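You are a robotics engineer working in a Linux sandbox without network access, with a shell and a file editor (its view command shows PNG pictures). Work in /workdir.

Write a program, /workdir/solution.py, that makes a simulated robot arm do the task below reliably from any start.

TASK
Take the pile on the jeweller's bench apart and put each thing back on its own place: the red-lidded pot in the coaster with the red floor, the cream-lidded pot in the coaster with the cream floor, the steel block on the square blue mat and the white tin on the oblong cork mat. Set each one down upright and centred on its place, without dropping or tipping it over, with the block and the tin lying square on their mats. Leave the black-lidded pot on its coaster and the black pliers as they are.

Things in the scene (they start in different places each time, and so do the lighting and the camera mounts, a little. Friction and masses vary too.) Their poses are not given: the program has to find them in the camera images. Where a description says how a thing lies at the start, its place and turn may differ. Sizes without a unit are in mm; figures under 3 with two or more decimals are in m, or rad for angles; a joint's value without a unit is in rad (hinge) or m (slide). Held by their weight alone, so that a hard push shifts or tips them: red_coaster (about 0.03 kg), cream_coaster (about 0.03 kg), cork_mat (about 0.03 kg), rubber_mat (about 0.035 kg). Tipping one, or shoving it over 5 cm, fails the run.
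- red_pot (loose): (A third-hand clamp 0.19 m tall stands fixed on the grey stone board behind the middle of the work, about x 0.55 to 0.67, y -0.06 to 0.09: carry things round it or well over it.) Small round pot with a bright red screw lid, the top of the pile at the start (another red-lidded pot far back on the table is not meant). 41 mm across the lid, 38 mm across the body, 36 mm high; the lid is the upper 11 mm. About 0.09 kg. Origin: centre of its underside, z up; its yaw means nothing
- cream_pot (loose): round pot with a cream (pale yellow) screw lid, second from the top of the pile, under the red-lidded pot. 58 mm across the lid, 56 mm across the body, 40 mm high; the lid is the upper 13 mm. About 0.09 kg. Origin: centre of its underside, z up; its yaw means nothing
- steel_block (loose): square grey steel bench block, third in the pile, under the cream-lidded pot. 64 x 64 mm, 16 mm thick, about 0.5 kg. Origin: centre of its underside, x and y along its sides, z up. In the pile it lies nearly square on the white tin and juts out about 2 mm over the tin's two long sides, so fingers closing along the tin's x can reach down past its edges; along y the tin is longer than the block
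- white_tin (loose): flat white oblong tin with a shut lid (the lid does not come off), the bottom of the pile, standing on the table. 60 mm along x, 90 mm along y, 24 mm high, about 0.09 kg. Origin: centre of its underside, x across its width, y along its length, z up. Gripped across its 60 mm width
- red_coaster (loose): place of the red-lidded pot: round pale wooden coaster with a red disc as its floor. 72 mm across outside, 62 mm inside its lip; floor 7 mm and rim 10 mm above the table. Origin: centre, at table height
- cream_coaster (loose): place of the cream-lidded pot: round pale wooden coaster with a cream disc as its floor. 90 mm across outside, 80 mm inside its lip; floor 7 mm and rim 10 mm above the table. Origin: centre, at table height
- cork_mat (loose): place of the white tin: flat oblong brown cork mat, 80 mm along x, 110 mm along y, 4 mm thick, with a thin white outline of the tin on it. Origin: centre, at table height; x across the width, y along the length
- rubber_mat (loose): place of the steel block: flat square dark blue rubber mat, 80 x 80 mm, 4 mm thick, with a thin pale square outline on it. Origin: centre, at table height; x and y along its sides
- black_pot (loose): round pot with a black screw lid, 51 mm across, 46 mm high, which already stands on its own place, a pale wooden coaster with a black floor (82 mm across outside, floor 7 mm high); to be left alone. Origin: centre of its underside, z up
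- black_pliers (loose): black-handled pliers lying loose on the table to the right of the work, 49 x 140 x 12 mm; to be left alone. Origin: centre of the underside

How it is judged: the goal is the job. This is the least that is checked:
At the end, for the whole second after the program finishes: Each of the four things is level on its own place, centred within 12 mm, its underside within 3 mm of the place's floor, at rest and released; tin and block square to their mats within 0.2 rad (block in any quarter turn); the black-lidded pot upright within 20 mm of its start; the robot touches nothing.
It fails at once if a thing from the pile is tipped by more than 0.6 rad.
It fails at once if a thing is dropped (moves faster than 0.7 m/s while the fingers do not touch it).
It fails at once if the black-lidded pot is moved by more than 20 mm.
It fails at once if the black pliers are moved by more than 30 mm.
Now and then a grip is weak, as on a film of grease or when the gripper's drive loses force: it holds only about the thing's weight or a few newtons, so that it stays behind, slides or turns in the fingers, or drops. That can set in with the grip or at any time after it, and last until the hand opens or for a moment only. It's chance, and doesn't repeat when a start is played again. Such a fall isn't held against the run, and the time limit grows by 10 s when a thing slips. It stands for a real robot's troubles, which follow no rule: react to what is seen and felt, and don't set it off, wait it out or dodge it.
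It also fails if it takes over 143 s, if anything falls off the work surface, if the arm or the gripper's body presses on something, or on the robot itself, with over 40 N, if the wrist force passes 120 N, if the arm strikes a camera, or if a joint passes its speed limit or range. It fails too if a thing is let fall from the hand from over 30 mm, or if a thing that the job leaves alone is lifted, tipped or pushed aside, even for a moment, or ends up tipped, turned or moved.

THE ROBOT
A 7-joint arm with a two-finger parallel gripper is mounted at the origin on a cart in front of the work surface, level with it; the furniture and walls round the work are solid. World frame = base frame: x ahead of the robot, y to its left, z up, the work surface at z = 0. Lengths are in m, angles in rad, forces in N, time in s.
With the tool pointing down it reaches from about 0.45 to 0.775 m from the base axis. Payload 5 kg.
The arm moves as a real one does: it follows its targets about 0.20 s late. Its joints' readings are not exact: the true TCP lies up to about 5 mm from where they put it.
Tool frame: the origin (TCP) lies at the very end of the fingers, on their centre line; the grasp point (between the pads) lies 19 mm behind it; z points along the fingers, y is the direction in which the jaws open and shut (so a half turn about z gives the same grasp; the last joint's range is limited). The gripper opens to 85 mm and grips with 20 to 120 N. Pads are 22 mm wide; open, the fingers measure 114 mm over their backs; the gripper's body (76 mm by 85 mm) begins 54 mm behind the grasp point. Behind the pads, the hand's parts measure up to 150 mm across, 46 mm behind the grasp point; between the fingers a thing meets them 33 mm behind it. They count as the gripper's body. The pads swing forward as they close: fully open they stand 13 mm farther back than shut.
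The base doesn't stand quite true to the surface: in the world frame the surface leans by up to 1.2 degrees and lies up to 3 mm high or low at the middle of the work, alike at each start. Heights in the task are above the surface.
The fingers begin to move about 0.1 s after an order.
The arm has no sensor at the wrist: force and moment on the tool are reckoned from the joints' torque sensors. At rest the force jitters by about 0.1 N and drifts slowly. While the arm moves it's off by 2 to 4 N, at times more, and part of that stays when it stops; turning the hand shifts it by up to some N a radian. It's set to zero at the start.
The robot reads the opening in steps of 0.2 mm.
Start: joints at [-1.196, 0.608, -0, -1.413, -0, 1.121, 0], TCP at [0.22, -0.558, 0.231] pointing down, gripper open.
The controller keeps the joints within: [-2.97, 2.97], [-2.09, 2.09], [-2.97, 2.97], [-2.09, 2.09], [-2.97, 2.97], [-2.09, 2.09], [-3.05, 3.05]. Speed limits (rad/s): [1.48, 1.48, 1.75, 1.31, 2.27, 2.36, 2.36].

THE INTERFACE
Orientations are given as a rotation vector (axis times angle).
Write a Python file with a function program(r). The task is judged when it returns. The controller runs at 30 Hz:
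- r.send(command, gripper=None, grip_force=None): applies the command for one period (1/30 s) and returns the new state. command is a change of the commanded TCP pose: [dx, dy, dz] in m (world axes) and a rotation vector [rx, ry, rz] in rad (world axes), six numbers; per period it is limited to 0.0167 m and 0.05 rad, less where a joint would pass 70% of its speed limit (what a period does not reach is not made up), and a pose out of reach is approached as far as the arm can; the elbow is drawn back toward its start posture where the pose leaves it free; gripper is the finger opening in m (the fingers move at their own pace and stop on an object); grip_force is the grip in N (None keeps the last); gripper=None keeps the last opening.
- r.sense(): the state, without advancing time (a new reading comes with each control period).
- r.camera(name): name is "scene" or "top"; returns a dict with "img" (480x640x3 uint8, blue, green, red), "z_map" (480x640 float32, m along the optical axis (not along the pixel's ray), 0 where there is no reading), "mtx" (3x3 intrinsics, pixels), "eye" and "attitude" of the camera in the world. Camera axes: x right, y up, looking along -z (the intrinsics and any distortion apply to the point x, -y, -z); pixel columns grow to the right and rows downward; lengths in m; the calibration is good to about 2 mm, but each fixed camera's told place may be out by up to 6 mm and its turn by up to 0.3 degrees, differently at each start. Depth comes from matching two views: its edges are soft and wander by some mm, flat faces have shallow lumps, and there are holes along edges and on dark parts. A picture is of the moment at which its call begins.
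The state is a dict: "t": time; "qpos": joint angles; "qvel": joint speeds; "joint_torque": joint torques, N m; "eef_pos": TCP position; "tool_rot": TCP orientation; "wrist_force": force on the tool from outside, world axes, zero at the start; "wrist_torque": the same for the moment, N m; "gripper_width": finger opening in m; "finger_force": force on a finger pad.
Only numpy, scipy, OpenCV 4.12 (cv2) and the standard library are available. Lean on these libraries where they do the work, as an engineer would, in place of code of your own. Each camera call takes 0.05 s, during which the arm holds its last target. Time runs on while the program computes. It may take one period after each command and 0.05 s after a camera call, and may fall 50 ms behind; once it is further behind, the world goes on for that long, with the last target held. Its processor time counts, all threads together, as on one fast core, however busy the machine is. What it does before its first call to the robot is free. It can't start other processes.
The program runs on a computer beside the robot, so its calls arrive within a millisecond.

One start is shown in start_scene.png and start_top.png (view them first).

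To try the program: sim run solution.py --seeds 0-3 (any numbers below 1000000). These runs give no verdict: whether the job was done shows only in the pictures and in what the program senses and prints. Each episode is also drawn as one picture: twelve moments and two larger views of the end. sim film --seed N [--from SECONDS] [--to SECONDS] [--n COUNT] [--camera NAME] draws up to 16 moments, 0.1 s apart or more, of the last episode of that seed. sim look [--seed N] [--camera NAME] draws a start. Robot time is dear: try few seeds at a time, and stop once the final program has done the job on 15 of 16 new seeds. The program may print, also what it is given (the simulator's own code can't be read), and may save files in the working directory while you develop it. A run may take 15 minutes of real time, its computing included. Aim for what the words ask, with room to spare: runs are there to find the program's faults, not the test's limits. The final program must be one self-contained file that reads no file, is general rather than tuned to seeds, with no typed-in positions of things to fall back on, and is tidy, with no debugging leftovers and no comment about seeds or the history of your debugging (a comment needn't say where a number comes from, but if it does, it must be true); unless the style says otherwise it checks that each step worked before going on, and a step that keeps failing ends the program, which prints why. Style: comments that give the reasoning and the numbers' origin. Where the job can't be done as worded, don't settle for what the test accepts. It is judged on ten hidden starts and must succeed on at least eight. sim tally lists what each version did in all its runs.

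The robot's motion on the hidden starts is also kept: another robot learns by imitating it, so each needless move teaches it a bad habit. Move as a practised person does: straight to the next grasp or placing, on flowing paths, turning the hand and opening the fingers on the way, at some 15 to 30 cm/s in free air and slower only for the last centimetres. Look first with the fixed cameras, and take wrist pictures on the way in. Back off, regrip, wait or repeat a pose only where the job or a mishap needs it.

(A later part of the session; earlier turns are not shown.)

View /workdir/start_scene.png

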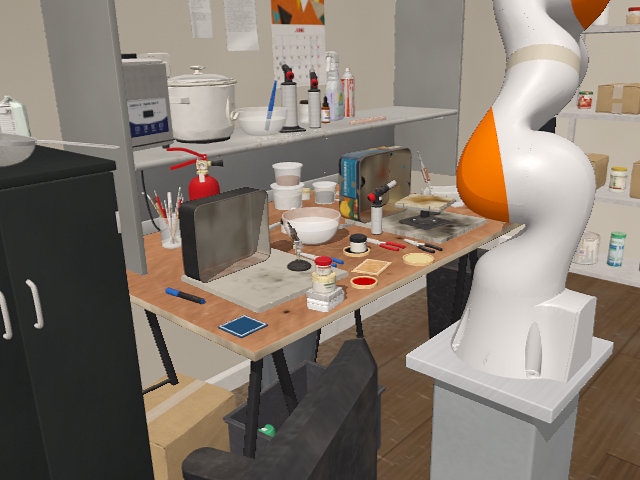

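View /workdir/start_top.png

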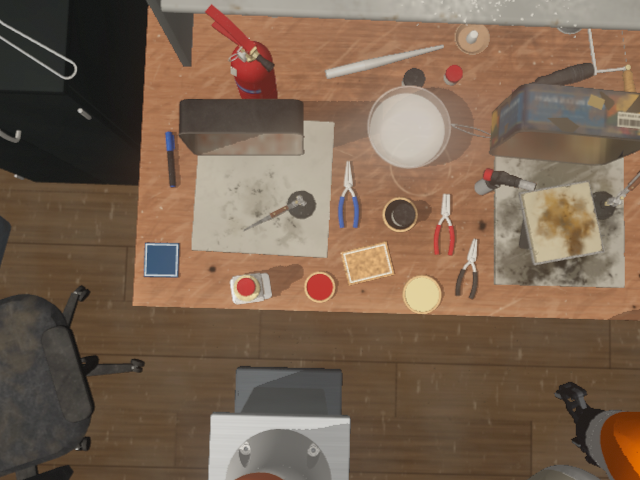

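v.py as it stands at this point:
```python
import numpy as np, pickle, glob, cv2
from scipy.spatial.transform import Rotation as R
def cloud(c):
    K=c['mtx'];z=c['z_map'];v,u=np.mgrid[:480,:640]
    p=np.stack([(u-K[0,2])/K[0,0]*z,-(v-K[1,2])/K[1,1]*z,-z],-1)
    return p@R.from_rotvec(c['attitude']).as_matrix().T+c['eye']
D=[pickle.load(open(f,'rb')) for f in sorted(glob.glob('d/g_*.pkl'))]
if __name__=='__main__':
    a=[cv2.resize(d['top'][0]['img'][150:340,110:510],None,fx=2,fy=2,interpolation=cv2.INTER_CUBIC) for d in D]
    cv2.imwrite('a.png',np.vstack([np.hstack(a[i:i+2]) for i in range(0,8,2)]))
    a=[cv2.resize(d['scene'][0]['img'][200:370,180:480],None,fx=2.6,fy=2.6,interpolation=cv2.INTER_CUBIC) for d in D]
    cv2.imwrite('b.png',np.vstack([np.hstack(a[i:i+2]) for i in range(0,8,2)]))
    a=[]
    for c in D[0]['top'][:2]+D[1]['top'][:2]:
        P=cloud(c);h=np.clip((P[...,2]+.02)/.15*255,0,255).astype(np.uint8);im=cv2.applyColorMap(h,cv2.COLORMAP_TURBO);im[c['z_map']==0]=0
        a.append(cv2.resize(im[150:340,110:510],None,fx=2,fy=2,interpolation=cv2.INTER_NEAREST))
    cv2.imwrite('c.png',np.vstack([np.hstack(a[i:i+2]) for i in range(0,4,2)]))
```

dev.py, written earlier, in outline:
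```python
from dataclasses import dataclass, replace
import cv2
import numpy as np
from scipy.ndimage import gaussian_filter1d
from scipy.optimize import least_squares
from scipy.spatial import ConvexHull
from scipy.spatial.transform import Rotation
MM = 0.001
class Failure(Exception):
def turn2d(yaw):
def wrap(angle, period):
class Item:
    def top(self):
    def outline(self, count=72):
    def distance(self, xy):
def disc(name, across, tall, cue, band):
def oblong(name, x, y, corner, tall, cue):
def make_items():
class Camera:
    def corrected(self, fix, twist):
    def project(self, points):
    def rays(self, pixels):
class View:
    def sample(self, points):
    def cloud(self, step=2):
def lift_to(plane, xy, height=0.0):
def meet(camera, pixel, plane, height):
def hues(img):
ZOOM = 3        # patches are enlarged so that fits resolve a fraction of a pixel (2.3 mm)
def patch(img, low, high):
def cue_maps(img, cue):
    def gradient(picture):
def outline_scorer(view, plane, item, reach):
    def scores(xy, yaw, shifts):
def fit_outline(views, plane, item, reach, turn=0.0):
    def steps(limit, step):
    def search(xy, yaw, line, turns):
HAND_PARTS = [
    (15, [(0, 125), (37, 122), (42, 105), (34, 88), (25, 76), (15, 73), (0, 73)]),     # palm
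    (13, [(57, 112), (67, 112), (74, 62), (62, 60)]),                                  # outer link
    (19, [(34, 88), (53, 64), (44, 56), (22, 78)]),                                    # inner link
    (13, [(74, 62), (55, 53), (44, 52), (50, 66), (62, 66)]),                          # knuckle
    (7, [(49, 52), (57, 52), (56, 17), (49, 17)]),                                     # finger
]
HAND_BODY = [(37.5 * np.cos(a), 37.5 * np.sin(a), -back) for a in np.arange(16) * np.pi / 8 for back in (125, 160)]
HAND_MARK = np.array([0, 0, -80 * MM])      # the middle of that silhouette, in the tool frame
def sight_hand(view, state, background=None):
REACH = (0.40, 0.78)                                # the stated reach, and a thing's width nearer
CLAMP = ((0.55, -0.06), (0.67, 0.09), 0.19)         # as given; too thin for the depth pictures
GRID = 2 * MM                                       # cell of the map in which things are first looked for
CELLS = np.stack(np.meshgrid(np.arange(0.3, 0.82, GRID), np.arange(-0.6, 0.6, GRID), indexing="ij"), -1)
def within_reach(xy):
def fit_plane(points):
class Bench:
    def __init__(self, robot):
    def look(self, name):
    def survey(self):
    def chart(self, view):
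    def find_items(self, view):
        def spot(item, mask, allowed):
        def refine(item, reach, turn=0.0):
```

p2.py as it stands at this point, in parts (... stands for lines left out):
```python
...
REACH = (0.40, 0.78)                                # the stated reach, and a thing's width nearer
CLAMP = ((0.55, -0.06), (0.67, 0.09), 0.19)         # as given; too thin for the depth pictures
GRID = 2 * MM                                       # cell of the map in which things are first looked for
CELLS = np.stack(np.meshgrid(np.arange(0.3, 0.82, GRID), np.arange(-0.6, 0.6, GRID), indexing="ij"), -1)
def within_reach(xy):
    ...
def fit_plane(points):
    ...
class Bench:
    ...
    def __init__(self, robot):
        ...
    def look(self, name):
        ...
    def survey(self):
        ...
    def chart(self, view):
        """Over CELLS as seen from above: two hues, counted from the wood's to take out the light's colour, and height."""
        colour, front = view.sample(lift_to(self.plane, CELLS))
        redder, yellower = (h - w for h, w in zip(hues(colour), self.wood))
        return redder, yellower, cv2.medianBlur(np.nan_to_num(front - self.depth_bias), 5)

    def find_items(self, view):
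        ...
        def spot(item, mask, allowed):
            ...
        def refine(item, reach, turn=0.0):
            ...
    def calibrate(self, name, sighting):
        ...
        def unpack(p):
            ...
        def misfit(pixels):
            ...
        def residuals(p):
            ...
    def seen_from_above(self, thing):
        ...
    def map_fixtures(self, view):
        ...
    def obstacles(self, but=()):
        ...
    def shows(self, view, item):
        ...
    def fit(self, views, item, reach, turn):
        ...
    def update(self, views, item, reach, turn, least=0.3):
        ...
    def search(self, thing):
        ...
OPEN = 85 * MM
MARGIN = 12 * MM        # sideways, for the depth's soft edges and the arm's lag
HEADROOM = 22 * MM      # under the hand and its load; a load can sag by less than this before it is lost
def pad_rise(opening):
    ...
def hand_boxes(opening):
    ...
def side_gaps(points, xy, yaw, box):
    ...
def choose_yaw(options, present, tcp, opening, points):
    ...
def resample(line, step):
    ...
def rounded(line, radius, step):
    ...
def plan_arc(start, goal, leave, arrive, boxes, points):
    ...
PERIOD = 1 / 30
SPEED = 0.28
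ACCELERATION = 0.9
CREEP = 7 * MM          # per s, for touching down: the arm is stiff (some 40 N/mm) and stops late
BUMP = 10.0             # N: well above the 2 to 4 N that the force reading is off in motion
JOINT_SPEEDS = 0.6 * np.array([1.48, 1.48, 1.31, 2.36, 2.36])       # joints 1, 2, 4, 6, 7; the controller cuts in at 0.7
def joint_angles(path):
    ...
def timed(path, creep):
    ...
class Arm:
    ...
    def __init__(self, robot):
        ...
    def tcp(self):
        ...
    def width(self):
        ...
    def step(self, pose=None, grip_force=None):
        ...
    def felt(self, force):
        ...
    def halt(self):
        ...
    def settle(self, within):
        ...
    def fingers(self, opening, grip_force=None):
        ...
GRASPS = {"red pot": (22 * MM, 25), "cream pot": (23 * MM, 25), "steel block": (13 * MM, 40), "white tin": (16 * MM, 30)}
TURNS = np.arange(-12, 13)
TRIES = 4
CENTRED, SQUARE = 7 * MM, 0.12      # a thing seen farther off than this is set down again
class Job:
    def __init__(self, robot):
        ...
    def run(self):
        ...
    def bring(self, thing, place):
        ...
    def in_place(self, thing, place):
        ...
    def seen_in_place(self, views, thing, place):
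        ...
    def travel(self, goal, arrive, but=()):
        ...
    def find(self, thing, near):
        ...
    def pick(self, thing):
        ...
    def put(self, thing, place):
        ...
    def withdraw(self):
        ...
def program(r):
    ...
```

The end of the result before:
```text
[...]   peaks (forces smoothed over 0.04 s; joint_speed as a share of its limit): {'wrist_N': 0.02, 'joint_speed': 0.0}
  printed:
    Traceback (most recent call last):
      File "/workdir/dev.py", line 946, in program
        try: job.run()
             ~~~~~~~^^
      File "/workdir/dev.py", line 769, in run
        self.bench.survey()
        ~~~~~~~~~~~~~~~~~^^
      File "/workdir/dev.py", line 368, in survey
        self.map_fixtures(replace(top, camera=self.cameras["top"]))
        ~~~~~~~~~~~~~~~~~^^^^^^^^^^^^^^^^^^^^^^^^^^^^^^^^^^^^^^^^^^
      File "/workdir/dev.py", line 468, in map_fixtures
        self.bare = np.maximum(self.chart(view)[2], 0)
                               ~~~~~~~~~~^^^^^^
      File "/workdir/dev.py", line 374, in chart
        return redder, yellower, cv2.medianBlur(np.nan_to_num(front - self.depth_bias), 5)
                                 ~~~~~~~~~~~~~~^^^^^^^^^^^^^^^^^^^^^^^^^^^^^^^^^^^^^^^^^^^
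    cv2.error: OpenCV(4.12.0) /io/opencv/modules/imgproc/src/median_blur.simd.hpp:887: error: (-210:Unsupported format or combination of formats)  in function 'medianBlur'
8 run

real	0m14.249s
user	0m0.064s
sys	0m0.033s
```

```bash
cd /workdir; sed -i 's/cv2.medianBlur(np.nan_to_num(front - self.depth_bias), 5)/cv2.medianBlur(np.nan_to_num(front - np.float32(self.depth_bias)), 5)/' p2.py; cat p1.py p2.py tail.py > dev.py; cat > t4.py <<'E'
from v import *
import dev as S,time
class Fake:
    def __init__(s,d):s.d=d
    def sense(s):return s.d['s']
    def camera(s,n):return s.d[n][0]
for i,d in enumerate(D):
    S._R=Fake(d);b=S.Bench(Fake(d));t=time.process_time();b.survey();print(i,'%d'%(d['top'][0]['eye'][0]*1e6),'%.2f'%(time.process_time()-t),len(b.marks),len(b.hand_sightings),len(b.fixtures),b.places[3].xy*1000)
b.search(b.things[0])
E
OPENBLAS_NUM_THREADS=1 python3 t4.py && sim run dev.py --seeds 8-15
```

```text
0 443375 0.77 4 1 1148 [443.05  97.72]
1 458590 0.78 4 1 1185 [ 445.78 -175.88]
2 456902 0.69 4 1 1150 [449.38 258.52]
3 457157 0.67 4 1 1167 [ 649.11 -261.32]
4 441482 0.65 4 1 1135 [458.21 -34.67]
5 459068 0.74 4 1 1144 [455.16 101.44]
6 433697 0.72 4 1 1118 [ 455.12 -312.98]
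7 458199 0.73 4 1 1177 [442.66 266.02]
8 434415 1.04 4 1 1153 [448.58 246.48]
9 446335 0.74 2 1 1154 [455.84  95.6 ]
10 431279 0.67 3 1 1111 [453.87 -28.67]
11 432512 0.68 4 1 1150 [ 441.25 -184.44]
12 438307 0.64 3 1 1122 [ 606.85 -246.84]
13 433243 0.66 3 1 1147 [ 442.59 -313.13]
14 457315 0.60 4 1 1141 [454.73 111.4 ]
15 436999 0.56 4 1 1181 [ 446.17 -165.53]
16 431167 0.57 4 1 1099 [ 655.73 -281.23]
17 454148 0.58 4 1 1183 [450.66 231.65]
18 428181 0.66 4 1 1142 [445.36 231.66]
19 438716 0.66 4 1 1149 [444.4  -32.83]
20 463707 0.71 4 1 1160 [437.45 103.24]
21 456332 0.65 4 1 1131 [ 662.76 -264.04]
22 440594 0.68 4 1 1153 [450.6 104.5]
23 459720 0.68 4 1 1198 [ 641.95 -260.68]
0.00 search red pot [439.9   90.92] 0.08 (0.7513105869293213, array([0.44, 0.1 ]), np.float64(0.0))
0.00 search red pot [438.59 101.32] 0.0 (0.0, array([0.43, 0.09]), np.float64(0.0))
0.00 search red pot [439.24  96.12] 0.04 (0.4178173243999481, array([0.44, 0.1 ]), np.float64(0.0))
0.00 search red pot [438.98  98.2 ] 0.024 (0.4269862174987793, array([0.44, 0.11]), np.float64(0.0))
0.00 update red coaster (0.84, array([ 0. , -0.3]), np.float64(0.0))
0.00 update cream coaster (0.62, array([ 0. , -0.3]), np.float64(0.0))
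0.00 update blue mat (0.63, array([-0.3,  0.6]), np.float64(0.02))
0.00 update cork mat (0.56, array([-0.3,  0.3]), np.float64(0.0))
seed 8: ran (37.53 s, 0.56 s of it while the program computed)
  peaks (forces smoothed over 0.04 s; joint_speed as a share of its limit): {'wrist_N': 46.15, 'joint_speed': 0.59}
  printed:
    3.26 grip red pot 0.0385 24.6454 [ 0.22 -0.45] [-7.31 11.2   6.83] 0.0044
    6.16 touch red pot [ 0.01 -0.23 -0.24] [442.8  114.59  26.35] 0.0
    6.24 update cream pot (0.61, array([0. , 0.6]), np.float64(0.0))
    9.26 grip cream pot 0.0567 25.463 [-0.06 -0.1 ] [-7.28 11.23  6.44] 0.0045
    11.22 touch cream pot [-0.08 -0.73  4.93] [452.23 -18.45  27.64] -0.0002
    11.31 update steel block (0.52, array([ 0.3, -0.3]), np.float64(0.01))
    11.4 s, cream pot: it was let go +5 mm from the expected height, so it may have shifted in the fingers; looking for it
    13.50 search cream pot [451.5  -19.43] 0.0 (0.29903602600097656, array([ 0.46, -0.03]), np.float64(-3.028611399372279))
    13.50 search cream pot [451.41 -19.68] 0.007 (0.4164353311061859, array([ 0.45, -0.02]), np.float64(-3.028611399372279))
    13.50 update red pot (0.58, array([0.3, 0.3]), np.float64(0.0))
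    13.50 update steel block (0.53, array([0. , 0.3]), np.float64(0.0))
    13.50 update blue mat (0.65, array([0., 0.]), np.float64(0.0))
    13.55 update cork mat (0.61, array([0., 0.]), np.float64(0.01))
    cream pot: seen 2.9 mm and 0.00 rad off its place
    15.53 grip steel block 0.063 42.9907 [-0.2  -0.05] [-7.28 11.23  6.44] 0.0045
    18.87 touch steel block [-0.15 -0.35  0.44] [451.61 270.64   7.99] 0.0
    18.95 update white tin (0.77, array([-0.3, -1.8]), np.float64(-0.01))
    22.43 grip white tin 0.0588 32.8002 [-0.17 -0.06] [-7.28 11.23  6.44] 0.0045
    24.43 touch white tin [ 0.18 -0.12  0.14] [ 440.9  -185.1     8.32] 0.0
    25.60 seen red pot [np.True_, np.True_] 0.5703
    red pot: seen 0.4 mm and 0.00 rad off its place
    25.60 seen cream pot [np.True_, np.True_] 0.3224
    cream pot: seen 2.5 mm and 0.00 rad off its place
    25.60 seen steel block [np.True_, np.True_] 0.4291
    steel block: seen 7.8 mm and 0.01 rad off its place
    25.60 seen white tin [np.False_, np.True_] 0.6834
    white tin: seen 3.1 mm and 0.03 rad off its place
    27.12 search steel block [449.78 267.24] 0.004 (0.4269053339958191, array([0.44, 0.27]), np.float64(-3.0515926535897933))
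    27.12 search steel block [449.82 268.19] 0.0 (0.4040803909301758, array([0.46, 0.27]), np.float64(-3.061592653589793))
    27.17 search steel block [430.05 222.7 ] 0.0 (0.06719182431697845, array([0.44, 0.22]), np.float64(-3.471592653589793))
    27.17 update red pot (0.51, array([-2.1,  1.5]), np.float64(0.0))
    27.17 update cream pot (0.56, array([-1.8,  2.7]), np.float64(0.0))
    27.17 update white tin (0.71, array([0. , 2.1]), np.float64(0.05))
    steel block: seen 7.7 mm and 0.01 rad off its place
    29.48 grip steel block 0.0632 39.433 [ 0.18 -0.77] [-7.28 11.23  6.44] 0.0045
    30.75 touch steel block [-0.27 -0.01  0.24] [451.46 271.35   8.02] -0.0002
    31.92 seen red pot [np.True_, np.True_] 0.4596
    red pot: seen 3.8 mm and 0.00 rad off its place
    31.92 seen cream pot [np.True_, np.True_] 0.4057
    cream pot: seen 2.9 mm and 0.00 rad off its place
    31.92 seen steel block [np.False_, np.True_] 0.636
    steel block: seen 5.6 mm and 0.00 rad off its place
    31.92 seen white tin [np.True_, np.True_] 0.4935
    white tin: seen 1.2 mm and 0.01 rad off its place
    Done: all four things stand on their places.
    31.92 end
    36.05 final red pot [(0.6, array([0.3, 0.3])), (0.44, array([0.9, 0.3])), (0.79, array([-0.9,  0.3]))] [442.77 114.68]
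    36.05 final cream pot [(0.41, array([ 1.2, -2.4])), (0.25, array([ 1.5, -2.7])), (0.61, array([ 0. , -0.9]))] [452.3  -17.67]
    36.05 final steel block [(0.44, array([-6.3, -5.1])), (0.39, array([-8.1,  3.3])), (0.62, array([-4.2, -3.3]))] [451.74 271.19]
    36.12 final white tin [(0.49, array([-0.3, -1.2])), (0.39, array([ 5.1, -2.4])), (0.7, array([0.3, 1.8]))] [ 440.73 -184.81]
    tag 432512
seed 9: ran (53.98 s, 0.71 s of it while the program computed)
  peaks (forces smoothed over 0.04 s; joint_speed as a share of its limit): {'wrist_N': 87.77, 'joint_speed': 0.59}
  printed:
    4.85 grip red pot 0.0386 24.5048 [-0.89 -1.49] [-10.65  11.62   5.03] 0.0028
    8.18 touch red pot [-0.18  0.16 -0.15] [ 575.35 -238.34   16.52] 0.0
    8.27 update cream pot (0.63, array([0., 0.]), np.float64(0.0))
    11.75 grip cream pot 0.0567 24.9408 [-0.08 -0.43] [-10.77  11.56   5.17] 0.0032
    13.72 touch cream pot [-0.01  0.19 -0.44] [455.52  97.08  20.23] 0.0
    13.80 update steel block None
    15.95 grip steel block 0.0632 41.7327 [0.37 0.14] [-10.79  11.49   5.65] 0.0031
    19.18 touch steel block [-0.2   0.26  0.3 ] [ 467.5  -277.43   -1.47] -0.0002
    19.27 update white tin (0.76, array([-0.3,  1.2]), np.float64(0.01))
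    22.58 grip white tin 0.059 31.0797 [ 0.1  -0.09] [-10.79  11.49   5.65] 0.0031
    25.28 touch white tin [ 0.01  0.12 -2.01] [452.31 -28.44   5.43] 0.0002
    26.45 seen red pot [np.True_, np.False_] 0.3818
    red pot: seen 3.9 mm and 0.00 rad off its place
    26.45 seen cream pot [np.False_, np.True_] 0.5442
    cream pot: seen 1.9 mm and 0.00 rad off its place
    26.45 seen steel block [np.True_, np.False_] 0.4047
    steel block: seen 8.9 mm and 0.02 rad off its place
    26.45 seen white tin [np.False_, np.True_] 0.5832
    white tin: seen 2.4 mm and 0.02 rad off its place
    29.09 search steel block [ 471.41 -279.25] 0.004 (0.4023730456829071, array([ 0.48, -0.28]), np.float64(-2.981592653589793))
    29.09 search steel block [ 471.53 -279.8 ] 0.0 (0.3930058777332306, array([ 0.48, -0.28]), np.float64(-2.981592653589793))
    29.09 update red pot (0.58, array([ 2.1, -0.9]), np.float64(0.0))
    29.09 update cream pot (0.28, array([1.2, 2.7]), np.float64(0.0))
    29.09 update white tin (0.54, array([ 3. , -3.3]), np.float64(0.0))
    steel block: seen 9.0 mm and 0.02 rad off its place
    31.44 grip steel block 0.0632 40.776 [-0.04  0.49] [-10.79  11.49   5.65] 0.0031
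    32.74 touch steel block [-0.08  0.08  0.09] [ 467.68 -278.01   -1.24] -0.0002
    33.94 seen red pot [np.True_, np.False_] 0.3784
    red pot: seen 4.2 mm and 0.00 rad off its place
    33.94 seen cream pot [np.True_, np.True_] 0.2905
    cream pot: seen 3.1 mm and 0.00 rad off its place
    33.94 seen steel block [np.False_, np.False_] None
    33.94 seen white tin [np.True_, np.True_] 0.5496
    white tin: seen 4.5 mm and 0.00 rad off its place
    35.98 search steel block [ 467.46 -277.28] 0.004 (0.38258957862854004, array([ 0.48, -0.28]), np.float64(-2.991592653589793))
    35.98 search steel block [ 467.57 -277.82] 0.0 (0.3826269507408142, array([ 0.48, -0.28]), np.float64(-2.991592653589793))
    35.98 update red pot (0.58, array([0., 0.]), np.float64(0.0))
    35.98 update cream pot (0.29, array([0.9, 3. ]), np.float64(0.0))
    35.98 update white tin (0.54, array([ 0. , -0.3]), np.float64(0.0))
    35.98 update blue mat (0.56, array([0. , 0.6]), np.float64(0.0))
    steel block: seen 10.5 mm and 0.01 rad off its place
    38.33 grip steel block 0.0696 40.6152 [-0.16  2.73] [-10.79  11.49   5.65] 0.0031
    39.76 touch steel block [-0.1   0.05 -0.76] [ 467.67 -277.55   -1.39] -0.0066
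    40.99 seen red pot [np.True_, np.True_] 0.5784
    red pot: seen 2.3 mm and 0.00 rad off its place
    40.99 seen cream pot [np.True_, np.True_] 0.289
    cream pot: seen 3.1 mm and 0.00 rad off its place
    40.99 seen steel block [np.False_, np.False_] None
    40.99 seen white tin [np.True_, np.True_] 0.5503
    white tin: seen 4.5 mm and 0.00 rad off its place
    43.02 search steel block [ 463.52 -271.36] 0.004 (0.7143399119377136, array([ 0.47, -0.27]), np.float64(-2.981592653589793))
    43.02 search steel block [ 463.62 -271.89] 0.0 (0.7058551907539368, array([ 0.47, -0.27]), np.float64(-2.991592653589793))
    43.02 update red pot (0.39, array([1.5, 0.9]), np.float64(0.0))
    43.02 update cream pot (0.29, array([0.9, 3. ]), np.float64(0.0))
    43.02 update white tin (0.54, array([0., 0.]), np.float64(0.0))
    steel block: seen 8.9 mm and 0.02 rad off its place
    45.38 grip steel block 0.0632 40.7534 [0.02 0.16] [-10.79  11.49   5.65] 0.0031
    46.67 touch steel block [-0.21  0.23  0.11] [ 467.54 -277.19   -1.21] -0.0002
    47.88 seen red pot [np.True_, np.False_] 0.3793
    red pot: seen 4.2 mm and 0.00 rad off its place
    47.88 seen cream pot [np.True_, np.True_] 0.2878
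    cream pot: seen 3.1 mm and 0.00 rad off its place
    47.88 seen steel block [np.False_, np.False_] None
    47.88 seen white tin [np.True_, np.True_] 0.5491
    white tin: seen 4.5 mm and 0.00 rad off its place
    49.84 search steel block [ 467.46 -279.25] 0.004 (0.5394462943077087, array([ 0.47, -0.28]), np.float64(-3.031592653589793))
    49.84 search steel block [ 467.57 -279.8 ] 0.0 (0.5341792106628418, array([ 0.47, -0.28]), np.float64(-3.031592653589793))
    49.84 update red pot (0.39, array([1.8, 1.2]), np.float64(0.0))
    49.84 update cream pot (0.29, array([0.9, 3. ]), np.float64(0.0))
    49.89 update white tin (0.54, array([0., 0.]), np.float64(0.0))
    steel block: seen 6.6 mm and 0.03 rad off its place
    Done: all four things stand on their places.
    49.89 end
    52.56 final red pot [(0.58, array([ 2.1, -0.9])), (0.39, array([3.9, 0.3])), (0.84, array([-0.6,  2.1]))] [ 574.87 -237.67]
    52.56 final cream pot [(0.29, array([0.9, 3. ])), (0.22, array([12.3,  4.5])), (0.54, array([1.8, 0.3]))] [455.51  96.75]
    52.56 final steel block [(0.54, array([-0.9,  6.6])), (0.54, array([-0.9,  7.5])), (0.61, array([-1.8,  2.7]))] [ 467.75 -277.45]
    52.56 final white tin [(0.54, array([ 3. , -3.3])), (0.54, array([ 3.6, -3.6])), (0.6, array([ 0.9, -2.4]))] [452.31 -28.66]
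    tag 431279
seed 10: ran (42.78 s, 0.99 s of it while the program computed)
  peaks (forces smoothed over 0.04 s; joint_speed as a share of its limit): {'wrist_N': 29.49, 'joint_speed': 0.6}
  printed:
    3.86 grip red pot 0.0386 24.246 [-0.05  0.24] [-7.68 16.76  4.6 ] 0.004
    5.76 touch red pot [-0.11  0.16  0.24] [ 511.71 -165.76   18.45] 0.0
    5.84 update cream pot None
    7.89 grip cream pot 0.0567 24.2029 [-0.02 -0.04] [-7.68 16.76  4.6 ] 0.004
    10.22 touch cream pot [-0.23  0.16  1.07] [ 624.64 -260.82   15.85] 0.0
    10.31 update steel block (0.44, array([ 0. , -1.8]), np.float64(0.0))
    12.89 grip steel block 0.0632 40.3434 [ 0.04 -0.23] [-7.8  16.7   4.94] 0.0041
    15.06 touch steel block [-0.14  0.31  1.08] [ 440.41 -311.83   -1.67] -0.0002
    15.14 update white tin (0.74, array([2.1, 0.3]), np.float64(0.0))
    17.52 grip white tin 0.059 30.0255 [-0.03 -0.06] [-7.8  16.7   4.94] 0.0041
    19.49 touch white tin [-0.05 -0.21 -0.57] [455.96  95.51   9.37] -0.0002
    20.66 seen red pot [np.True_, np.True_] 0.5744
    red pot: seen 1.1 mm and 0.00 rad off its place
    20.66 seen cream pot [np.True_, np.False_] 0.2217
    20.66 seen steel block [np.True_, np.True_] 0.4479
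    steel block: seen 10.0 mm and 0.01 rad off its place
    20.66 seen white tin [np.False_, np.True_] 0.3579
    white tin: seen 0.3 mm and 0.01 rad off its place
    23.52 search cream pot [ 623.02 -260.92] 0.0 (0.23810052871704102, array([ 0.63, -0.27]), np.float64(-2.766789868088061))
    23.52 search cream pot [ 622.15 -260.03] 0.007 (0.2023455798625946, array([ 0.63, -0.27]), np.float64(-2.766789868088061))
    25.13 search cream pot [ 621.08 -258.97] 0.0 (0.19050604104995728, array([ 0.63, -0.27]), np.float64(-2.766789868088061))
    25.13 search cream pot [ 620.22 -258.09] 0.007 (0.38726967573165894, array([ 0.63, -0.26]), np.float64(-2.766789868088061))
    25.13 update red pot (0.6, array([ 0.9, -0.6]), np.float64(0.0))
    25.13 update steel block (0.42, array([-4.2, -5.4]), np.float64(0.01))
    25.13 update white tin (0.5, array([1.5, 1.5]), np.float64(0.01))
    cream pot: seen 1.4 mm and 0.00 rad off its place
    26.68 search steel block [ 442.08 -310.8 ] 0.004 (0.44735243916511536, array([ 0.43, -0.31]), np.float64(-2.901592653589793))
    26.68 search steel block [ 442.06 -311.44] 0.0 (0.43437719345092773, array([ 0.45, -0.32]), np.float64(-2.901592653589793))
    26.68 update red pot (0.6, array([0., 0.]), np.float64(0.0))
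    26.68 update cream pot (0.38, array([0. , 0.3]), np.float64(0.0))
    26.68 update white tin (0.5, array([0., 0.]), np.float64(0.0))
    steel block: seen 10.1 mm and 0.00 rad off its place
    28.97 grip steel block 0.0632 50.8545 [-0.29 -1.06] [-7.8  16.7   4.94] 0.0041
    30.27 touch steel block [-0.2   0.18  0.34] [ 440.42 -312.29   -1.7 ] -0.0002
    31.47 seen red pot [np.True_, np.True_] 0.4634
    red pot: seen 3.2 mm and 0.00 rad off its place
    31.47 seen cream pot [np.True_, np.False_] 0.2114
    31.47 seen steel block [np.False_, np.True_] 0.5064
    steel block: seen 7.6 mm and 0.04 rad off its place
    31.47 seen white tin [np.True_, np.True_] 0.5002
    white tin: seen 2.1 mm and 0.01 rad off its place
    33.12 search cream pot [ 619.13 -258.97] 0.0 (0.11465393006801605, array([ 0.63, -0.26]), np.float64(-2.766789868088061))
    33.12 search cream pot [ 618.28 -258.09] 0.007 (0.383541077375412, array([ 0.63, -0.26]), np.float64(-2.766789868088061))
    33.12 update red pot (0.6, array([0., 0.]), np.float64(0.0))
    33.12 update steel block (0.5, array([-4.2, -7.5]), np.float64(0.0))
    33.12 update white tin (0.49, array([0., 0.]), np.float64(0.0))
< truncated lines 217-411 >
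...n 6.6 mm and 0.01 rad off its place
    36.38 seen white tin [np.True_, np.True_] 0.4428
    white tin: seen 5.5 mm and 0.00 rad off its place
    Done: all four things stand on their places.
    36.38 end
    39.41 final red pot [(0.67, array([ 0.9, -2.4])), (0.67, array([ 0.9, -2.4])), None] [ 470.11 -314.01]
    39.41 final cream pot [(0.36, array([0.3, 0.3])), (0.23, array([13.2,  8.4])), (0.64, array([-0.9,  0.9]))] [437.68 -26.63]
    39.41 final steel block [(0.49, array([-7.5,  7.8])), (0.49, array([-9. ,  7.8])), (0.62, array([-2.4,  6.3]))] [ 504.59 -171.86]
    39.41 final white tin [(0.44, array([-5.1,  2.7])), (0.51, array([-5.1,  2.7])), (0.45, array([-1.5,  1.8]))] [452.27 111.28]
    tag 457315
seed 14: ran (60.33 s, 0.74 s of it while the program computed)
  peaks (forces smoothed over 0.04 s; joint_speed as a share of its limit): {'wrist_N': 67.71, 'joint_speed': 0.6}
  printed:
    3.68 grip red pot 0.0386 24.2462 [-0.38 -0.85] [-5.84 12.58  5.43] 0.0023
    6.28 touch red pot [-0.02 -0.22 -0.41] [498.7  284.91  25.22] 0.0
    6.37 update cream pot (0.62, array([0., 0.]), np.float64(0.0))
    9.08 grip cream pot 0.0567 23.818 [-0.32 -0.17] [-5.98 12.53  5.53] 0.0026
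    11.05 touch cream pot [-0.08  0.21 -0.16] [ 489.48 -180.98   19.51] 0.0
    11.13 update steel block (0.45, array([-0.3,  0.3]), np.float64(0.0))
    13.75 grip steel block 0.0632 38.7739 [ 0.04 -0.33] [-6.09 12.46  5.85] 0.0027
    14.2 s, steel block: it slipped out of the fingers; looking for it
    16.13 search steel block [447.63 -43.19] 0.024 (0.36524179577827454, array([ 0.45, -0.03]), np.float64(-0.02))
    16.13 search steel block [447.85 -42.48] 0.0 (0.31033405661582947, array([ 0.45, -0.05]), np.float64(-0.07))
    16.13 update red pot (0.62, array([0.3, 0.6]), np.float64(0.0))
    16.13 update cream pot (0.26, array([-3.9,  6.3]), np.float64(0.0))
    16.13 update blue mat (0.62, array([ 0. , -0.3]), np.float64(0.0))
    16.19 update cork mat (0.49, array([-0.6,  0.3]), np.float64(-0.01))
    steel block: seen 272.8 mm and 0.10 rad off its place
    18.38 grip steel block 0.0632 38.7449 [ 0.   -0.14] [-6.1  12.44  6.04] 0.0026
    20.38 touch steel block [-0.67  0.61  5.84] [ 588.45 -267.36    6.12] -0.0007
    20.46 update white tin (0.77, array([1.2, 0.3]), np.float64(-0.02))
    20.6 s, steel block: it was let go +6 mm from the expected height, so it may have shifted in the fingers; looking for it
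    22.99 search steel block [ 589.78 -267.37] 0.004 (0.4106982350349426, array([ 0.58, -0.26]), np.float64(-3.2815926535897932))
    23.04 search steel block [ 590.22 -267.89] 0.0 (0.41419172286987305, array([ 0.6 , -0.27]), np.float64(-3.2515926535897934))
    23.04 update red pot (0.62, array([0., 0.]), np.float64(0.0))
    23.04 update cream pot (0.31, array([-1.8,  3.9]), np.float64(0.0))
    23.04 update white tin (0.68, array([0., 0.]), np.float64(0.0))
    23.04 update blue mat (0.55, array([-0.3,  1.2]), np.float64(0.01))
    23.04 update cork mat (0.54, array([0.3, 0. ]), np.float64(0.01))
    steel block: seen 9.7 mm and 0.00 rad off its place
    25.68 grip steel block 0.0635 35.8436 [-0.24  0.8 ] [-6.1  12.44  6.04] 0.0026
    27.41 touch steel block [-0.13  0.02 -3.12] [ 588.66 -266.99   -1.85] -0.0005
    27.49 update white tin (0.77, array([0., 0.]), np.float64(0.0))
    30.01 grip white tin 0.059 29.5486 [-0.02 -0.09] [-6.1  12.44  6.04] 0.0026
    32.34 touch white tin [-0.02  0.21  0.28] [ 441.39 -312.71    6.73] -0.0002
    33.51 seen red pot [np.True_, np.True_] 0.6243
    red pot: seen 0.7 mm and 0.00 rad off its place
    33.51 seen cream pot [np.True_, np.True_] 0.2677
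    cream pot: seen 7.9 mm and 0.00 rad off its place
    33.51 seen steel block [np.True_, np.True_] 0.4642
    steel block: seen 9.7 mm and 0.00 rad off its place
    33.51 seen white tin [np.False_, np.True_] 0.6473
    white tin: seen 6.4 mm and 0.02 rad off its place
    35.04 search cream pot [ 488.44 -181.17] 0.0 (0.3855119049549103, array([ 0.5 , -0.19]), np.float64(-1.7196295434214963))
    35.04 search cream pot [ 488.16 -180.67] 0.007 (0.31416600942611694, array([ 0.49, -0.18]), np.float64(-1.7196295434214963))
    35.04 update red pot (0.62, array([0., 0.]), np.float64(0.0))
    35.04 update steel block (0.44, array([6.3, 7.5]), np.float64(0.0))
    35.09 update white tin (0.56, array([-1.2, -1.2]), np.float64(-0.01))
    35.09 update cream coaster (0.54, array([0.3, 0. ]), np.float64(0.0))
    cream pot: seen 14.1 mm and 0.00 rad off its place
    37.48 grip cream pot 0.0566 24.5791 [-0.03 -0.03] [-6.1  12.44  6.04] 0.0026
    39.77 touch cream pot [-0.01 -0.02 -6.82] [ 489.41 -181.26   13.35] -0.0002
    40.0 s, cream pot: it was let go -7 mm from the expected height, so it may have shifted in the fingers; looking for it
    42.17 search cream pot [ 488.44 -171.45] 0.0 (0.29468169808387756, array([ 0.5 , -0.18]), np.float64(-3.1315956873072928))
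    42.17 search cream pot [ 488.16 -171.01] 0.007 (0.3485773205757141, array([ 0.48, -0.16]), np.float64(-3.1315956873072928))
    42.17 update red pot (0.62, array([0., 0.]), np.float64(0.0))
    42.17 update steel block (0.44, array([0. , 0.3]), np.float64(0.01))
    42.17 update white tin (0.56, array([0.3, 0. ]), np.float64(0.02))
    cream pot: seen 18.3 mm and 0.00 rad off its place
    44.61 grip cream pot 0.0567 24.2817 [-0.03 -0.06] [-6.1  12.44  6.04] 0.0026
    45.98 touch cream pot [-0.09  0.22  0.09] [ 489.33 -181.02   20.28] 0.0
    48.51 search steel block [ 589.78 -259.48] 0.004 (0.48321765661239624, array([ 0.58, -0.26]), np.float64(-3.2515926535897934))
    48.51 search steel block [ 590.22 -259.98] 0.0 (0.5498514175415039, array([ 0.6 , -0.26]), np.float64(-3.2415926535897936))
    48.51 update red pot (0.62, array([0., 0.]), np.float64(0.0))
    48.51 update cream pot (0.3, array([-3.6, -2.1]), np.float64(0.0))
    48.51 update white tin (0.56, array([-0.3,  0.3]), np.float64(-0.03))
    48.56 update blue mat (0.57, array([0.3, 0.3]), np.float64(0.0))
    steel block: seen 9.4 mm and 0.01 rad off its place
    51.14 grip steel block 0.0633 62.021 [ 0.11 -0.83] [-6.1  12.44  6.04] 0.0026
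    52.91 touch steel block [-0.14  0.14 -3.34] [ 589.   -266.23   -1.91] -0.0003
    54.11 seen red pot [np.True_, np.True_] 0.6258
    red pot: seen 0.7 mm and 0.00 rad off its place
    54.11 seen cream pot [np.False_, np.True_] 0.6053
    cream pot: seen 4.6 mm and 0.00 rad off its place
    54.11 seen steel block [np.False_, np.True_] 0.4597
    steel block: seen 11.9 mm and 0.11 rad off its place
    54.11 seen white tin [np.False_, np.True_] 0.6488
    white tin: seen 3.9 mm and 0.00 rad off its place
    56.31 search steel block [ 585.83 -267.37] 0.004 (0.4158037304878235, array([ 0.58, -0.26]), np.float64(-3.2815926535897932))
    56.31 search steel block [ 586.27 -267.89] 0.0 (0.4267299771308899, array([ 0.59, -0.27]), np.float64(-3.2515926535897934))
    56.36 update red pot (0.62, array([0., 0.]), np.float64(0.0))
    56.36 update cream pot (0.29, array([-4.2, -1.8]), np.float64(0.0))
    56.36 update white tin (0.56, array([0., 0.]), np.float64(0.0))
    56.36 update blue mat (0.55, array([ 0. , -0.3]), np.float64(0.0))
    steel block: seen 9.0 mm and 0.00 rad off its place
    Stopped the steel block is not on its place after 4 tries
    56.36 end
    58.92 final red pot [(0.62, array([0.3, 0.6])), (0.57, array([0. , 1.2])), (0.72, array([ 0.9, -0.6]))] [497.98 285.06]
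    58.92 final cream pot [(0.3, array([-3.6, -2.1])), (0.2, array([11.7, 11.1])), (0.6, array([-2.7, -3.9]))] [ 489.42 -181.21]
    58.92 final steel block [(0.43, array([ 5.7, -7.2])), (0.38, array([ 5.7, -7.8])), (0.53, array([ 4.5, -3. ]))] [ 589.12 -266.78]
    58.92 final white tin [(0.55, array([-1.2, -0.6])), (0.51, array([-0.9, -1.2])), (0.67, array([-3. ,  4.5]))] [ 441.41 -312.9 ]
    tag 433243
seed 15: ran (52.17 s, 1.02 s of it while the program computed)
  peaks (forces smoothed over 0.04 s; joint_speed as a share of its limit): {'wrist_N': 28.41, 'joint_speed': 0.6}
  printed:
    3.45 grip red pot 0.0386 24.6889 [-0.37  0.34] [-6.2  15.71  6.31] 0.0065
    4.0 s, red pot: it slipped out of the fingers; looking for it
    6.25 search red pot [ 581.17 -268.34] 0.08 (0.7527691721916199, array([ 0.58, -0.27]), np.float64(0.0))
    6.25 search red pot [ 590.02 -279.14] 0.0 (0.0, array([ 0.59, -0.29]), np.float64(0.0))
    6.25 search red pot [ 585.59 -273.74] 0.04 (0.39894258975982666, array([ 0.59, -0.27]), np.float64(0.0))
    6.25 search red pot [ 587.36 -275.9 ] 0.024 (0.41184067726135254, array([ 0.59, -0.28]), np.float64(0.0))
    6.25 update red coaster (0.8, array([-0.3,  0.3]), np.float64(0.0))
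    6.30 update cream coaster (0.6, array([ 0.3, -0.3]), np.float64(0.0))
    6.30 update blue mat (0.59, array([-0.3,  0.3]), np.float64(0.01))
    6.36 update cork mat (0.58, array([-0.3,  0.3]), np.float64(0.01))
    red pot: seen 263.3 mm and 0.00 rad off its place
    9.01 grip red pot 0.0386 24.6322 [-0.07 -0.04] [-6.24 15.65  6.71] 0.0064
    11.57 touch red pot [ 0.03 -0.18 -1.29] [445.9  -44.29  21.22] 0.0
    11.66 update cream pot (0.58, array([0., 0.]), np.float64(0.0))
    14.24 grip cream pot 0.0567 25.5443 [-0.08 -0.09] [-6.24 15.65  6.71] 0.0064
    17.94 touch cream pot [ 0.   -0.15 -2.13] [447.83 240.55  24.96] 0.0
    18.02 update steel block (0.52, array([0., 0.]), np.float64(0.0))
    21.54 grip steel block 0.063 42.8013 [-0.24 -0.08] [-6.24 15.65  6.71] 0.0064
    23.44 touch steel block [0.05 0.18 0.04] [ 444.08 -322.43    0.31] 0.0
    23.52 update white tin (0.76, array([ 0. , -1.5]), np.float64(-0.02))
    25.51 grip white tin 0.0588 32.4519 [-0.17  0.  ] [-6.24 15.65  6.71] 0.0064
    27.57 touch white tin [ 0.17 -0.14 -0.24] [ 446.55 -165.18    8.12] 0.0
    28.74 seen red pot [np.True_, np.True_] 0.4811
    red pot: seen 7.6 mm and 0.00 rad off its place
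    28.74 seen cream pot [np.True_, np.True_] 0.3472
    cream pot: seen 1.8 mm and 0.00 rad off its place
    28.74 seen steel block [np.False_, np.True_] 0.6451
    steel block: seen 2.5 mm and 0.12 rad off its place
    28.74 seen white tin [np.False_, np.True_] 0.6956
    white tin: seen 3.0 mm and 0.03 rad off its place
    30.21 search red pot [445.79 -49.16] 0.0 (0.5282554626464844, array([ 0.45, -0.05]), np.float64(-2.7668068690846863))
    30.21 search red pot [445.75 -49.38] 0.007 (0.700071394443512, array([ 0.44, -0.04]), np.float64(-2.7668068690846863))
    30.21 update cream pot (0.35, array([-1.8, -0.3]), np.float64(0.0))
    30.21 update steel block (0.37, array([-4.2, -6. ]), np.float64(0.0))
    30.21 update white tin (0.52, array([-1.5,  4.2]), np.float64(0.02))
    red pot: seen 1.3 mm and 0.00 rad off its place
    31.89 search steel block [ 445.88 -318.76] 0.004 (0.4285276532173157, array([ 0.44, -0.32]), np.float64(-2.871592653589793))
    31.89 search steel block [ 445.91 -319.41] 0.0 (0.40990519523620605, array([ 0.45, -0.33]), np.float64(-2.791592653589793))
    31.89 search steel block [ 398.45 -333.25] 0.0 (0.0873115211725235, array([ 0.41, -0.33]), np.float64(-3.271592653589793))
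    31.94 update red pot (0.7, array([-0.3,  0. ]), np.float64(0.0))
    31.94 update cream pot (0.35, array([-1.8, -0.3]), np.float64(0.0))
    31.94 update white tin (0.5, array([0.3, 0. ]), np.float64(0.0))
    steel block: seen 10.1 mm and 0.00 rad off its place
    34.19 grip steel block 0.0635 37.2352 [-0.36 -1.01] [-6.24 15.65  6.71] 0.0064
    35.46 touch steel block [-0.29  0.27  0.42] [ 443.78 -322.47    1.07] -0.0003
    36.62 seen red pot [np.True_, np.True_] 0.6957
    red pot: seen 1.3 mm and 0.00 rad off its place
    36.62 seen cream pot [np.True_, np.True_] 0.3498
    cream pot: seen 1.8 mm and 0.00 rad off its place
    36.62 seen steel block [np.False_, np.True_] 0.6338
    steel block: seen 7.6 mm and 0.10 rad off its place
    36.62 seen white tin [np.True_, np.True_] 0.5421
    white tin: seen 1.7 mm and 0.01 rad off its place
    38.56 search steel block [ 445.88 -328.62] 0.004 (0.47915133833885193, array([ 0.44, -0.33]), np.float64(-2.8615926535897933))
    38.56 search steel block [ 445.91 -329.3 ] 0.0 (0.3667524755001068, array([ 0.45, -0.33]), np.float64(-2.7615926535897932))
    38.56 update red pot (0.7, array([0.3, 0. ]), np.float64(0.0))
    38.56 update cream pot (0.34, array([-1.8, -0.3]), np.float64(0.0))
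    38.56 update white tin (0.5, array([0., 0.]), np.float64(-0.01))
    steel block: seen 9.0 mm and 0.01 rad off its place
    40.84 grip steel block 0.0632 39.4746 [-0.43 -0.99] [-6.24 15.65  6.71] 0.0064
    41.17 touch steel block [-3.36 -6.92 13.65] [ 440.73 -329.72   14.24] -0.0007
    41.5 s, steel block: it was let go +14 mm from the expected height, so it may have shifted in the fingers; looking for it
    43.52 search steel block [ 439.97 -332.56] 0.004 (0.6041363477706909, array([ 0.44, -0.33]), np.float64(-2.8615926535897933))
    43.52 search steel block [ 439.97 -333.25] 0.0 (0.45914071798324585, array([ 0.44, -0.33]), np.float64(-2.8415926535897933))
    43.52 update red pot (0.7, array([0., 0.]), np.float64(0.0))
    43.52 update cream pot (0.34, array([-1.8, -0.3]), np.float64(0.0))
    43.52 update white tin (0.5, array([0., 0.]), np.float64(0.0))
    steel block: seen 8.5 mm and 0.01 rad off its place
    45.81 grip steel block 0.0632 40.9257 [-0.04  0.07] [-6.24 15.65  6.71] 0.0064
    47.11 touch steel block [-0.21 -0.01  0.07] [ 443.77 -322.43    0.31] -0.0002
    48.31 seen red pot [np.True_, np.True_] 0.6967
    red pot: seen 1.3 mm and 0.00 rad off its place
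    48.31 seen cream pot [np.True_, np.True_] 0.3486
    cream pot: seen 1.8 mm and 0.00 rad off its place
    48.31 seen steel block [np.False_, np.True_] 0.6254
    steel block: seen 3.9 mm and 0.03 rad off its place
    48.31 seen white tin [np.True_, np.True_] 0.5397
    white tin: seen 1.7 mm and 0.01 rad off its place
    Done: all four things stand on their places.
    48.31 end
    50.41 final red pot [(0.7, array([-1.2, -0.6])), (0.6, array([-0.6, -0.9])), (0.82, array([-2.4,  0.6]))] [445.85 -44.05]
    50.41 final cream pot [(0.34, array([-1.8, -0.3])), (0.23, array([ 1.2, -8.4])), (0.54, array([-1.8, -0.9]))] [447.81 240.77]
    50.47 final steel block [(0.44, array([-7.8,  6.6])), (0.39, array([ 9.9, -2.7])), (0.62, array([-3.6,  0.6]))] [ 443.97 -322.39]
    50.47 final white tin [(0.5, array([-1.2,  4.5])), (0.4, array([-4.2, -6. ])), (0.68, array([-0.6,  3. ]))] [ 446.34 -164.87]
    tag 436999
seed 8 drawn, picture: /workdir/pics/film_47_8.png
seed 9 drawn, picture: /workdir/pics/film_47_9.png
seed 10 drawn, picture: /workdir/pics/film_47_10.png
seed 11 drawn, picture: /workdir/pics/film_47_11.png
seed 12 drawn, picture: /workdir/pics/film_47_12.png
seed 13 drawn, picture: /workdir/pics/film_47_13.png
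seed 14 drawn, picture: /workdir/pics/film_47_14.png
seed 15 drawn, picture: /workdir/pics/film_47_15.png
8 run
```

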